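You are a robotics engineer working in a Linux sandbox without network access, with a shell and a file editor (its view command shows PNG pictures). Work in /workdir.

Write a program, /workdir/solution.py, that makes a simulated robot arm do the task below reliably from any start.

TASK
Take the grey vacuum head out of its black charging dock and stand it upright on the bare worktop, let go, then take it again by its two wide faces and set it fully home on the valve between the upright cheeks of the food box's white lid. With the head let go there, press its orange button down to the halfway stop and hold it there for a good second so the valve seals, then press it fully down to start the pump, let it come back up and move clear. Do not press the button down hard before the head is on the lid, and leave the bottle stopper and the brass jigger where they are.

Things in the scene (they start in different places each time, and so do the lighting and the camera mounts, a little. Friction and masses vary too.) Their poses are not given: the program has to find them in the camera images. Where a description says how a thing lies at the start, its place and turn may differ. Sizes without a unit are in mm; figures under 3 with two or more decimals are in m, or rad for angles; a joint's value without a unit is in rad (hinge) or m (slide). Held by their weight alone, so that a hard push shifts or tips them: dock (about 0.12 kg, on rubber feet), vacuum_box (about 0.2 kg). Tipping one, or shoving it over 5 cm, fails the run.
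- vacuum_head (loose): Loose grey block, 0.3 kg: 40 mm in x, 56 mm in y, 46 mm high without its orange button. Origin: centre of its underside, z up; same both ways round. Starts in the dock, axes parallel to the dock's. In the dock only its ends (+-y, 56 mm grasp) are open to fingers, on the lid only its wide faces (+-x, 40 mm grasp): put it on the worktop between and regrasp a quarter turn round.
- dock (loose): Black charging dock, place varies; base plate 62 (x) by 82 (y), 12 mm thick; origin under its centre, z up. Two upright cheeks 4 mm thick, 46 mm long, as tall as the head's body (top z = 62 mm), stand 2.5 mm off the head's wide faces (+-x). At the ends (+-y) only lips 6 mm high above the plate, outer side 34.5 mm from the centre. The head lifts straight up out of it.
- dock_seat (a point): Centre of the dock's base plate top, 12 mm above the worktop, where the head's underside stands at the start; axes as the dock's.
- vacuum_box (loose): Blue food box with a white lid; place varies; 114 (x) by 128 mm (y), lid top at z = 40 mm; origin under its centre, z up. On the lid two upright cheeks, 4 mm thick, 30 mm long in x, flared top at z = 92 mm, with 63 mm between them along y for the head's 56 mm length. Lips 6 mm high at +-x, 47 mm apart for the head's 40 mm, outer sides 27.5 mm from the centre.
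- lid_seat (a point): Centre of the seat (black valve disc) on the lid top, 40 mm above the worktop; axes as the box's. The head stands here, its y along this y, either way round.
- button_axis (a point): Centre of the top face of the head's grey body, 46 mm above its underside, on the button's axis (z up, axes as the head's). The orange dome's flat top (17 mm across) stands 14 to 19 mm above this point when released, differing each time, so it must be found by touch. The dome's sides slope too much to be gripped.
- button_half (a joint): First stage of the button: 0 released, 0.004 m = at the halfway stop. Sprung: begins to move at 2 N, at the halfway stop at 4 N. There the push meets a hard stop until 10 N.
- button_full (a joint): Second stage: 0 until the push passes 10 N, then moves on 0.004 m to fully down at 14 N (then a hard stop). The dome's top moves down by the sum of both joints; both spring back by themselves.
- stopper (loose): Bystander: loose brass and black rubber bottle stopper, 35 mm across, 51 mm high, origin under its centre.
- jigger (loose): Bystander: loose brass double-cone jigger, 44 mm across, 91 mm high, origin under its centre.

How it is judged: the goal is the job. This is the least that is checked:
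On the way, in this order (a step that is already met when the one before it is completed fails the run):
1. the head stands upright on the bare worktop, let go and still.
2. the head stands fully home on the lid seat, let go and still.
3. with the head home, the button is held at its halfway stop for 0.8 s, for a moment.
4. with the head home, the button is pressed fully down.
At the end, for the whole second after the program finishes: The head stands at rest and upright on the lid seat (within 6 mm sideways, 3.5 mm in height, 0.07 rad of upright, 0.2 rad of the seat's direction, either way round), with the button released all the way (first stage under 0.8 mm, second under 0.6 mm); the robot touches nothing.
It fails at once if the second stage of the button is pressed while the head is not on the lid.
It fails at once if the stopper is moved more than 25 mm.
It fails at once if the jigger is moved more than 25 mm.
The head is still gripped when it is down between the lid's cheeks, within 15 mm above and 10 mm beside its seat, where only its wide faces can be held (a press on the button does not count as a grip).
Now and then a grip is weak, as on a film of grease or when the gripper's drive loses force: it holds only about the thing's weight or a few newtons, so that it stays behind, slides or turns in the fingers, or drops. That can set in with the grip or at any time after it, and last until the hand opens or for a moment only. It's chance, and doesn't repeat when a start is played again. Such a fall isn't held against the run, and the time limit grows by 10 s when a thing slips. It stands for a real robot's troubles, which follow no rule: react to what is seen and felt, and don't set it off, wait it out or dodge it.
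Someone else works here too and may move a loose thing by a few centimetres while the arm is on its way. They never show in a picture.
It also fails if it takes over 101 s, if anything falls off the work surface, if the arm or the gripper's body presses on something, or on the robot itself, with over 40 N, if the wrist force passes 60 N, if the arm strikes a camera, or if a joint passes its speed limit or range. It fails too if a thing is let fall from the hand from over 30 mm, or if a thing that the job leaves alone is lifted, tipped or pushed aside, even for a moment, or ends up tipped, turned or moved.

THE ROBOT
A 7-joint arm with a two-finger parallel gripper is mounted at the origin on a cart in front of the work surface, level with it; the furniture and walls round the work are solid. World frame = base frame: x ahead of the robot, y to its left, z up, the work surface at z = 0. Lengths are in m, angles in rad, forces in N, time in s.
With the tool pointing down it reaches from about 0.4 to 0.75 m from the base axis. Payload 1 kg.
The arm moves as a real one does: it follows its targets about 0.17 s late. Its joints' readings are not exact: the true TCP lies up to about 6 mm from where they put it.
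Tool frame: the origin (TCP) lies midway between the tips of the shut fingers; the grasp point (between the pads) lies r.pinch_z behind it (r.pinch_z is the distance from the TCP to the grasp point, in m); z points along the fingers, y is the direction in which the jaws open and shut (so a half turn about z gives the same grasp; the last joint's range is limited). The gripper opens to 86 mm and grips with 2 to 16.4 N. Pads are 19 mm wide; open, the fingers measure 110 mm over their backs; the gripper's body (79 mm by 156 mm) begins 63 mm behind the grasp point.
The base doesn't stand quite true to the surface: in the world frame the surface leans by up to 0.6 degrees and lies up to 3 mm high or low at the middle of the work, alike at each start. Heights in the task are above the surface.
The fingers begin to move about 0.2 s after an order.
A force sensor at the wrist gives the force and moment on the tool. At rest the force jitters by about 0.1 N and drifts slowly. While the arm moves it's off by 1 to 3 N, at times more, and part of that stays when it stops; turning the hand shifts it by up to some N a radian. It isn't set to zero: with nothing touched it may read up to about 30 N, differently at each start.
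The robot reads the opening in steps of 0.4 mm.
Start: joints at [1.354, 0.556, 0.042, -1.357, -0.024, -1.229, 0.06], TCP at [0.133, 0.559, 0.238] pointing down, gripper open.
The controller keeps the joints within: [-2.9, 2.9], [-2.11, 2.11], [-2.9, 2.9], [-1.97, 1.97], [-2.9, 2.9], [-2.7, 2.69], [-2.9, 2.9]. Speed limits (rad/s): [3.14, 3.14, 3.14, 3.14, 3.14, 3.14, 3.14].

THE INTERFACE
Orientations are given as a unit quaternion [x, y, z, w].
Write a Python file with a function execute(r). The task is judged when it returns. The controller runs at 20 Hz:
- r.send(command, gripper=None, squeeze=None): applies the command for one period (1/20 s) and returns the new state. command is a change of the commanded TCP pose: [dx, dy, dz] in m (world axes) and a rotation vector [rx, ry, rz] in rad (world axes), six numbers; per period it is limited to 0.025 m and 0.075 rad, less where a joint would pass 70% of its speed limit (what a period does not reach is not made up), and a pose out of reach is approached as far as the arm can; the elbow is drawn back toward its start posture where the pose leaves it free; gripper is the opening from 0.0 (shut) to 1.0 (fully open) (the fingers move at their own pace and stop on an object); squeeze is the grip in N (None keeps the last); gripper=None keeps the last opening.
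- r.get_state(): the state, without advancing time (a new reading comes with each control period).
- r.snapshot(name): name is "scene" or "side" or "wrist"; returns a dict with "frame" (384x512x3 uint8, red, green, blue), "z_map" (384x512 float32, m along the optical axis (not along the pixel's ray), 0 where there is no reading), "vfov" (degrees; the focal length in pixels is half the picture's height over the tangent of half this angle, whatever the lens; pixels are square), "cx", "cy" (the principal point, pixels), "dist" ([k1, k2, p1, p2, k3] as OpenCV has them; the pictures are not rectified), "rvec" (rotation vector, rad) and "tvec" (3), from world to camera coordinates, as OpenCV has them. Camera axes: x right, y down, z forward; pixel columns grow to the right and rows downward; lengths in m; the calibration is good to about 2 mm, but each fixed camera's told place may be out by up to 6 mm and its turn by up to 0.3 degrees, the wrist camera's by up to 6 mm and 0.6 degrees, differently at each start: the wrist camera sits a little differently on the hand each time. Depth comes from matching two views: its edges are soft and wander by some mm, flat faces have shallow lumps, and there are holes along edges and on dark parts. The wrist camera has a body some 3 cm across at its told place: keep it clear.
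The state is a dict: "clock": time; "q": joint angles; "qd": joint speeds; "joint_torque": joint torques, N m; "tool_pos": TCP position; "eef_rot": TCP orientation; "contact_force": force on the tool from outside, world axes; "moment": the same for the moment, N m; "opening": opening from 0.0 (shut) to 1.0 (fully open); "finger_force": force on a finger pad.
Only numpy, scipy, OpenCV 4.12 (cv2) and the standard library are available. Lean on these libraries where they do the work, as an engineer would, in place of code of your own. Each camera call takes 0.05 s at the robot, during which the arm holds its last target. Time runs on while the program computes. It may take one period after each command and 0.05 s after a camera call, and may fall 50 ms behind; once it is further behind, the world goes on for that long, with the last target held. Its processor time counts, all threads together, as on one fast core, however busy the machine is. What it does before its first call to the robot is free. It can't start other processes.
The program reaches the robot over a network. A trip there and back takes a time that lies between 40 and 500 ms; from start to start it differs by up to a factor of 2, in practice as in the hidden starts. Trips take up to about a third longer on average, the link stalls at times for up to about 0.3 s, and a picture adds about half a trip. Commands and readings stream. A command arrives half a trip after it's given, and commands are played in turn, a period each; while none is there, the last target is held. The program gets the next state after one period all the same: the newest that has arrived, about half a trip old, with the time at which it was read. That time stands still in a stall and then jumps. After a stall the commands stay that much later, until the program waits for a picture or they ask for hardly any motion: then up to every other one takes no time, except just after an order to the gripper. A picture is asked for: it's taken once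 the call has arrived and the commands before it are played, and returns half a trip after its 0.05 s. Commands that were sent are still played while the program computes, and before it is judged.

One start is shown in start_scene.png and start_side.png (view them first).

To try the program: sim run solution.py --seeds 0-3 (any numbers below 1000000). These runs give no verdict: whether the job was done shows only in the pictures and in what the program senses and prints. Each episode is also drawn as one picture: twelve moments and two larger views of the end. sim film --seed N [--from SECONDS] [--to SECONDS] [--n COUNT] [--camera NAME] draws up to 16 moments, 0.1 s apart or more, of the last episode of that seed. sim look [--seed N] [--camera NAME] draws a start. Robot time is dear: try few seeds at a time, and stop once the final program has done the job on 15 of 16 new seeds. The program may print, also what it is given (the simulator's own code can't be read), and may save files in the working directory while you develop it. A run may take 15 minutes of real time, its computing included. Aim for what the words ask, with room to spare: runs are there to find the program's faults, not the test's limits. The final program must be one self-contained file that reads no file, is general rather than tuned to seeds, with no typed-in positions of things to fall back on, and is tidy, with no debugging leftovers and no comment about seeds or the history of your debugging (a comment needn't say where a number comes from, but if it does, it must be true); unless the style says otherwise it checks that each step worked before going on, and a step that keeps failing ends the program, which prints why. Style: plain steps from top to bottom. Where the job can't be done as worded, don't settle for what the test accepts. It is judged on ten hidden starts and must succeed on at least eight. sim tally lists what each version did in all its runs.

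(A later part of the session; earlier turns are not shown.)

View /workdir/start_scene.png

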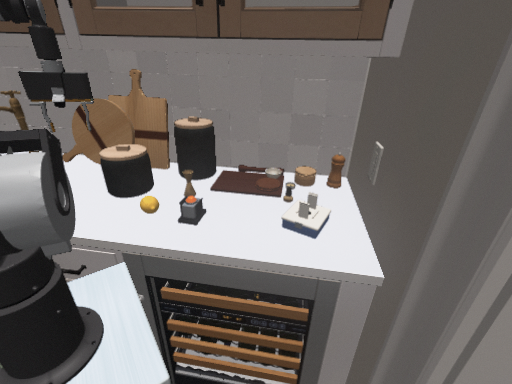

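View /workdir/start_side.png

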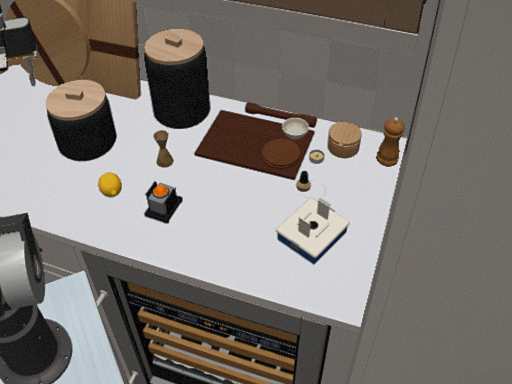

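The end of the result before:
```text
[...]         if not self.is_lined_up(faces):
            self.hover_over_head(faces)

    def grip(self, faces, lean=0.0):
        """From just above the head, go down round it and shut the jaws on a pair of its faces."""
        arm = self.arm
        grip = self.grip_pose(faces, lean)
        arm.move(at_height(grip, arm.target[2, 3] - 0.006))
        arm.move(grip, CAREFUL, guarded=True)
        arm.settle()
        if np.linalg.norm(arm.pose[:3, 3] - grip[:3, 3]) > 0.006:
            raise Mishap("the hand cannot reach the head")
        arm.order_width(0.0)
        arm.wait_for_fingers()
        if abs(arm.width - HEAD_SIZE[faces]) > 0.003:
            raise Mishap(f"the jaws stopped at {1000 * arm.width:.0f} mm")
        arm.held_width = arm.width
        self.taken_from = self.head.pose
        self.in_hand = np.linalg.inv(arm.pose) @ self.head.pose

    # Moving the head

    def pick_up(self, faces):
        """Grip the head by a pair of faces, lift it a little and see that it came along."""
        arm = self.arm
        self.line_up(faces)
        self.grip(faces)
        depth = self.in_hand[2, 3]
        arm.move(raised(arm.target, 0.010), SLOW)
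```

```bash
cd /workdir; md5sum solution.py; sim run solution.py --seeds 100-107
```

```text
fe855d795c2850a9bf31fcd3a03db9c3  solution.py
seed 100: ran (52.99 s, 0.76 s of it while the program computed)
  peaks (forces smoothed over 0.04 s; joint_speed as a share of its limit): {'wrist_N': 19.4, 'joint_speed': 0.33}
  printed:
     22.5 s  the head stands on the worktop
     38.4 s  the head is home on the lid
     45.4 s  held the halfway stop: 4.1 mm, 6.4 N
     47.8 s  pressed fully down: 8.3 mm, 18.9 N
     51.6 s  done
seed 101: ran (56.09 s, 0.76 s of it while the program computed)
  peaks (forces smoothed over 0.04 s; joint_speed as a share of its limit): {'wrist_N': 19.12, 'joint_speed': 0.37}
  printed:
     25.7 s  the head stands on the worktop
     42.1 s  the head is home on the lid
     48.9 s  held the halfway stop: 4.1 mm, 6.9 N
     50.9 s  pressed fully down: 8.3 mm, 18.8 N
     54.7 s  done
seed 102: ran (59.39 s, 0.84 s of it while the program computed)
  peaks (forces smoothed over 0.04 s; joint_speed as a share of its limit): {'wrist_N': 21.27, 'joint_speed': 0.37}; upsets: ['vacuum_box was moved 26 mm at 3.0 s']
  printed:
     27.1 s  the head stands on the worktop
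     45.3 s  the head is home on the lid
     52.1 s  held the halfway stop: 4.1 mm, 7.3 N
     54.1 s  pressed fully down: 8.4 mm, 20.6 N
     58.0 s  done
seed 103: ran (55.18 s, 0.88 s of it while the program computed)
  peaks (forces smoothed over 0.04 s; joint_speed as a share of its limit): {'wrist_N': 20.11, 'joint_speed': 0.36}; upsets: ['vacuum_box was moved 18 mm at 2.7 s']
  printed:
     24.3 s  the head stands on the worktop
     41.1 s  the head is home on the lid
     47.9 s  held the halfway stop: 4.1 mm, 6.7 N
     50.0 s  pressed fully down: 8.4 mm, 19.2 N
     53.8 s  done
seed 104: ran (59.79 s, 0.74 s of it while the program computed)
  peaks (forces smoothed over 0.04 s; joint_speed as a share of its limit): {'wrist_N': 19.07, 'joint_speed': 0.35}
  printed:
     26.4 s  the head stands on the worktop
     44.4 s  the head is home on the lid
     51.6 s  held the halfway stop: 4.1 mm, 6.5 N
     54.3 s  pressed fully down: 8.3 mm, 18.5 N
     58.3 s  done
seed 105: ran (57.11 s, 0.8 s of it while the program computed)
  peaks (forces smoothed over 0.04 s; joint_speed as a share of its limit): {'wrist_N': 20.37, 'joint_speed': 0.37}; upsets: ['vacuum_box was moved 29 mm at 3.4 s']
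  printed:
     25.9 s  the head stands on the worktop
     42.9 s  the head is home on the lid
     49.8 s  held the halfway stop: 4.1 mm, 6.8 N
     51.9 s  pressed fully down: 8.4 mm, 19.4 N
     55.7 s  done
seed 106: ran (57.3 s, 0.72 s of it while the program computed)
  peaks (forces smoothed over 0.04 s; joint_speed as a share of its limit): {'wrist_N': 20.36, 'joint_speed': 0.36}
  printed:
     26.5 s  the head stands on the worktop
     43.1 s  the head is home on the lid
     49.9 s  held the halfway stop: 4.1 mm, 7.1 N
     52.0 s  pressed fully down: 8.3 mm, 20.0 N
     55.9 s  done
seed 107: ran (58.8 s, 0.73 s of it while the program computed)
  peaks (forces smoothed over 0.04 s; joint_speed as a share of its limit): {'wrist_N': 18.38, 'joint_speed': 0.35}
  printed:
     26.8 s  the head stands on the worktop
     43.8 s  the head is home on the lid
     50.7 s  held the halfway stop: 4.1 mm, 6.3 N
     53.4 s  pressed fully down: 8.4 mm, 17.6 N
     57.3 s  done
seed 100 drawn, picture: /workdir/pics/film_38_100.png
seed 101 drawn, picture: /workdir/pics/film_38_101.png
seed 102 drawn, picture: /workdir/pics/film_38_102.png
seed 103 drawn, picture: /workdir/pics/film_38_103.png
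seed 104 drawn, picture: /workdir/pics/film_38_104.png
seed 105 drawn, picture: /workdir/pics/film_38_105.png
seed 106 drawn, picture: /workdir/pics/film_38_106.png
seed 107 drawn, picture: /workdir/pics/film_38_107.png
8 run
```

```bash
cd /workdir; sim run solution.py --seeds 108-115; python3 -c "
import cv2,glob,numpy as np
ims=[]
for s in range(100,116):
    im=cv2.imread(glob.glob(f'pics/film_*_{s}.png')[0]); a=cv2.resize(im[675:],(780,293)); cv2.putText(a,str(s),(5,45),0,.8,(0,0,255),2); ims.append(a)
for k,n in ((0,'m.png'),(8,'m2.png')): cv2.imwrite(n,np.vstack([np.hstack(ims[i:i+2]) for i in range(k,k+8,2)]))"
```

View /workdir/m.png

View /workdir/m2.png

```text
seed 108: ran (58.68 s, 0.83 s of it while the program computed)
  peaks (forces smoothed over 0.04 s; joint_speed as a share of its limit): {'wrist_N': 18.71, 'joint_speed': 0.34}; upsets: ['vacuum_box was moved 27 mm at 15.0 s']
  printed:
     24.9 s  the head stands on the worktop
     43.5 s  the head is home on the lid
     50.6 s  held the halfway stop: 4.1 mm, 6.4 N
     53.2 s  pressed fully down: 8.4 mm, 17.7 N
     57.2 s  done
seed 109: ran (58.56 s, 0.77 s of it while the program computed)
  peaks (forces smoothed over 0.04 s; joint_speed as a share of its limit): {'wrist_N': 20.83, 'joint_speed': 0.35}
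  printed:
     26.4 s  the head stands on the worktop
     44.1 s  the head is home on the lid
     51.0 s  held the halfway stop: 4.1 mm, 7.3 N
     53.1 s  pressed fully down: 8.4 mm, 20.6 N
     57.1 s  done
seed 110: ran (58.89 s, 0.88 s of it while the program computed)
  peaks (forces smoothed over 0.04 s; joint_speed as a share of its limit): {'wrist_N': 20.31, 'joint_speed': 0.37}
  printed:
     26.9 s  the head stands on the worktop
     45.1 s  the head is home on the lid
     51.7 s  held the halfway stop: 4.1 mm, 7.0 N
     53.7 s  pressed fully down: 8.4 mm, 19.8 N
     57.5 s  done
seed 111: ran (57.21 s, 0.81 s of it while the program computed)
  peaks (forces smoothed over 0.04 s; joint_speed as a share of its limit): {'wrist_N': 20.87, 'joint_speed': 0.37}
  printed:
     26.3 s  the head stands on the worktop
     43.0 s  the head is home on the lid
     49.8 s  held the halfway stop: 4.1 mm, 7.2 N
     51.9 s  pressed fully down: 8.4 mm, 20.4 N
     55.8 s  done
seed 112: ran (58.16 s, 0.74 s of it while the program computed)
  peaks (forces smoothed over 0.04 s; joint_speed as a share of its limit): {'wrist_N': 18.86, 'joint_speed': 0.35}
  printed:
     26.3 s  the head stands on the worktop
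     43.3 s  the head is home on the lid
     50.3 s  held the halfway stop: 4.1 mm, 6.2 N
     52.9 s  pressed fully down: 8.4 mm, 17.7 N
     56.8 s  done
seed 113: ran (66.42 s, 0.92 s of it while the program computed)
  peaks (forces smoothed over 0.04 s; joint_speed as a share of its limit): {'wrist_N': 19.17, 'joint_speed': 0.36}
  printed:
     12.4 s  the head did not come up with the hand; trying again
     33.2 s  the head stands on the worktop
     50.6 s  the head is home on the lid
     58.4 s  held the halfway stop: 4.1 mm, 6.3 N
     61.0 s  pressed fully down: 8.4 mm, 18.0 N
     65.0 s  done
seed 114: ran (58.14 s, 0.76 s of it while the program computed)
  peaks (forces smoothed over 0.04 s; joint_speed as a share of its limit): {'wrist_N': 21.5, 'joint_speed': 0.4}
  printed:
     25.7 s  the head stands on the worktop
     43.5 s  the head is home on the lid
     50.5 s  held the halfway stop: 4.1 mm, 7.4 N
     52.6 s  pressed fully down: 8.4 mm, 20.6 N
     56.7 s  done
seed 115: ran (57.78 s, 0.72 s of it while the program computed)
  peaks (forces smoothed over 0.04 s; joint_speed as a share of its limit): {'wrist_N': 21.49, 'joint_speed': 0.39}
  printed:
     25.4 s  the head stands on the worktop
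     43.3 s  the head is home on the lid
     50.3 s  held the halfway stop: 4.1 mm, 7.4 N
     52.3 s  pressed fully down: 8.4 mm, 21.0 N
     56.3 s  done
seed 108 drawn, picture: /workdir/pics/film_46_108.png
seed 109 drawn, picture: /workdir/pics/film_46_109.png
seed 110 drawn, picture: /workdir/pics/film_46_110.png
seed 111 drawn, picture: /workdir/pics/film_46_111.png
seed 112 drawn, picture: /workdir/pics/film_46_112.png
seed 113 drawn, picture: /workdir/pics/film_46_113.png
seed 114 drawn, picture: /workdir/pics/film_46_114.png
seed 115 drawn, picture: /workdir/pics/film_46_115.png
8 run
```

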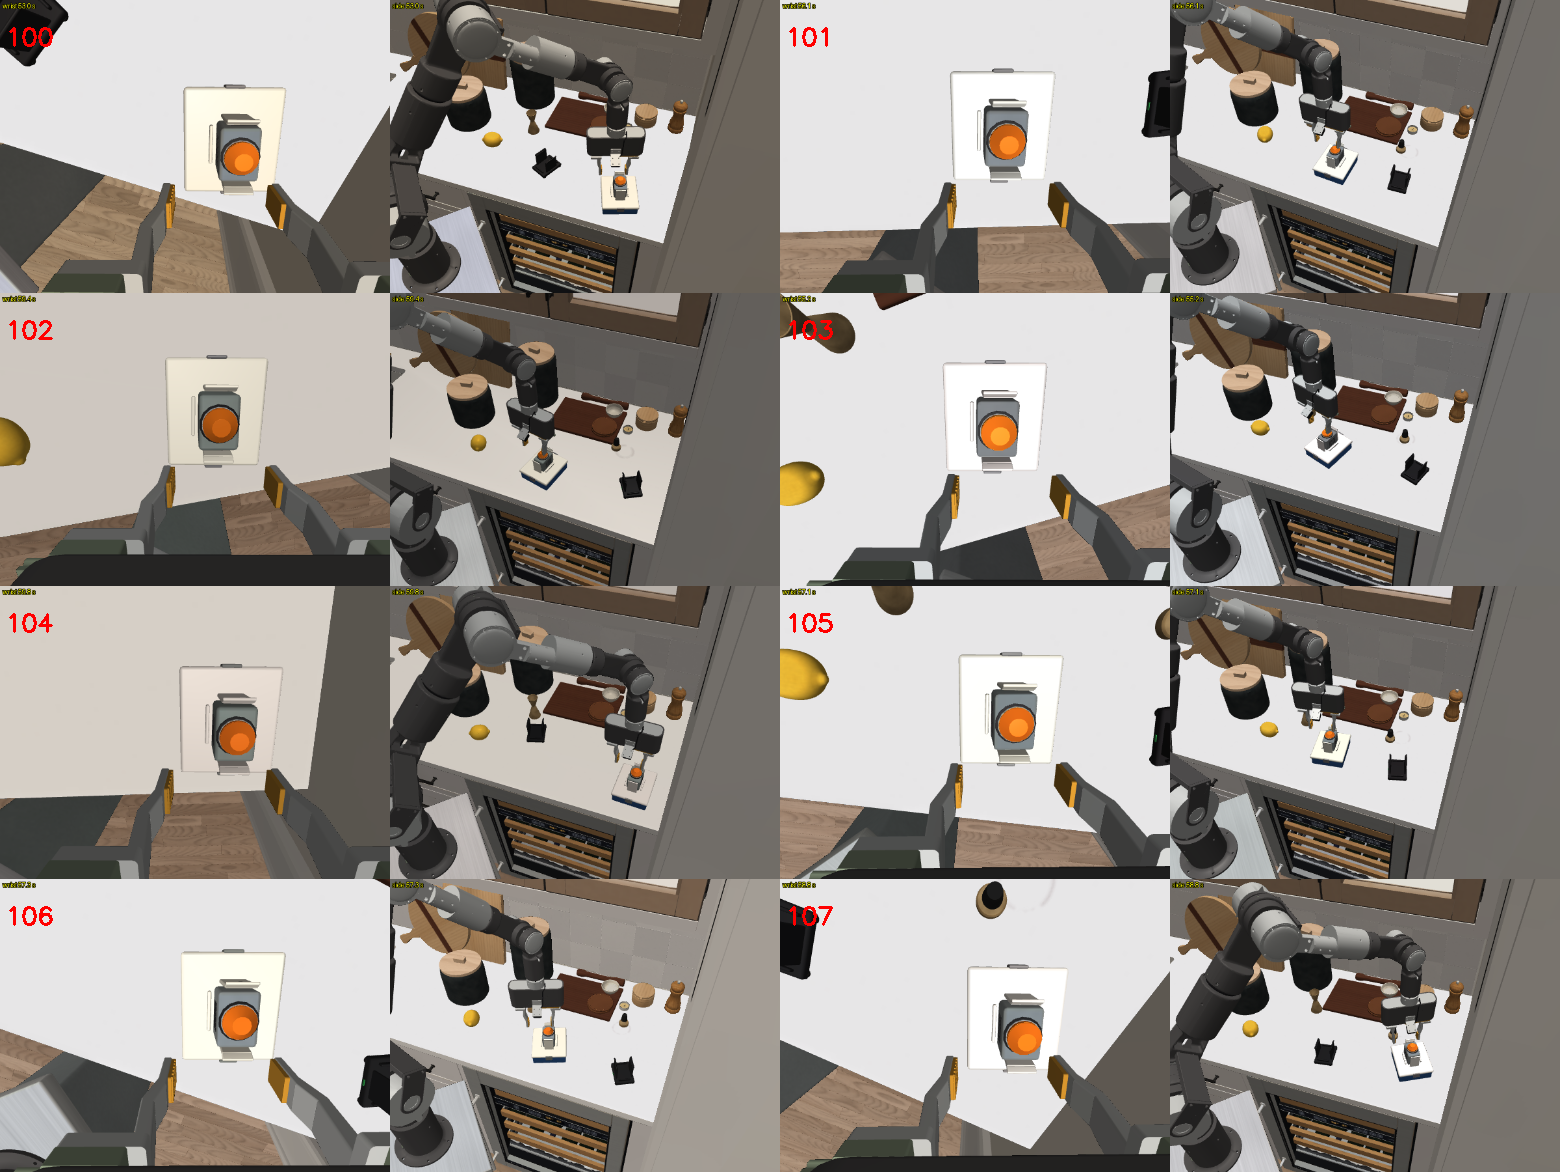

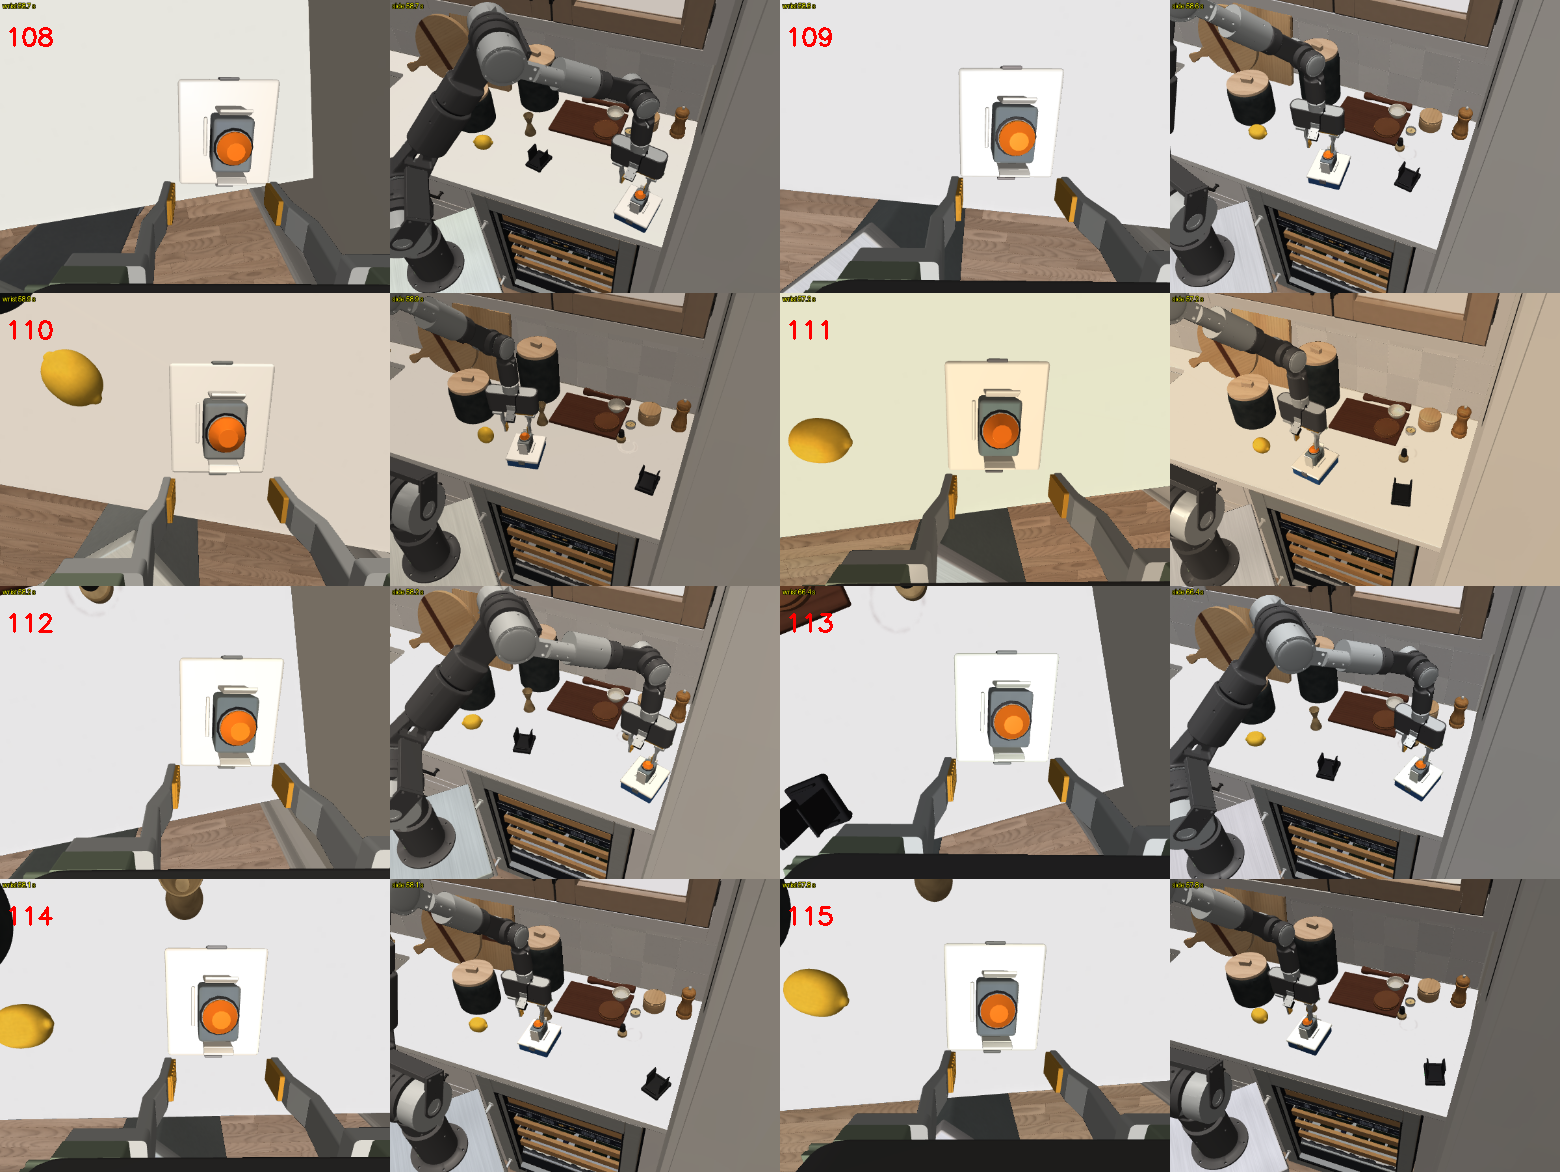

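```bash
cd /workdir; md5sum solution.py; grep -nE 'print\(|open\(|seed|pickle' solution.py; sim tally; mkdir -p dev; mv a?.py t?.py dev*.py dbg.py drop.py topple.py probe?.py rp.py u.py v.py *.pkl *.npy m.png m2.png o.txt logs dev/; ls
```

```text
fe855d795c2850a9bf31fcd3a03db9c3  solution.py
656:        print(f"{self.arm.state['clock']:5.1f} s  {text}")
versions 1-6: 12 runs
version 7, dev.py: 8 runs, on seeds 8-15; peak wrist force 22 N, highest fall 0 mm, largest shift of a thing to be left alone 0 mm
version 8, dev_t1.py: 1 runs, on seeds 12; peak wrist force 20 N, highest fall 0 mm, largest shift of a thing to be left alone 0 mm
version 9, dev_t0.py: 1 runs, on seeds 10; peak wrist force 19 N, highest fall 0 mm, largest shift of a thing to be left alone 0 mm
version 10, dev_t1.py: 1 runs, on seeds 12; peak wrist force 8 N, highest fall 3 mm, largest shift of a thing to be left alone 55 mm
version 11, dev_t0.py: 1 runs, on seeds 14; peak wrist force 11 N, highest fall 921 mm, largest shift of a thing to be left alone 0 mm
version 12, dev_t1.py: 1 runs, on seeds 12; peak wrist force 21 N, highest fall 3 mm, largest shift of a thing to be left alone 0 mm
version 13, dev_t0.py: 1 runs, on seeds 14; peak wrist force 19 N, highest fall 1 mm, largest shift of a thing to be left alone 0 mm
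version 14, dev_d1.py: 1 runs, on seeds 16; peak wrist force 20 N, highest fall 65 mm, largest shift of a thing to be left alone 0 mm
version 15, dev_d2.py: 1 runs, on seeds 17; peak wrist force 10 N, highest fall 47 mm, largest shift of a thing to be left alone 0 mm
version 16, dev_d3.py: 1 runs, on seeds 18; peak wrist force 59 N, highest fall 32 mm, largest shift of a thing to be left alone 0 mm
version 17, dev_d3.py: 1 runs, on seeds 18; peak wrist force 20 N, highest fall 35 mm, largest shift of a thing to be left alone 0 mm
version 18, solution.py as it stands: 16 runs, on seeds 100-115; peak wrist force 22 N, highest fall 0 mm, largest shift of a thing to be left alone 0 mm
dev
pics
solution.py
start_scene.png
start_side.png
```

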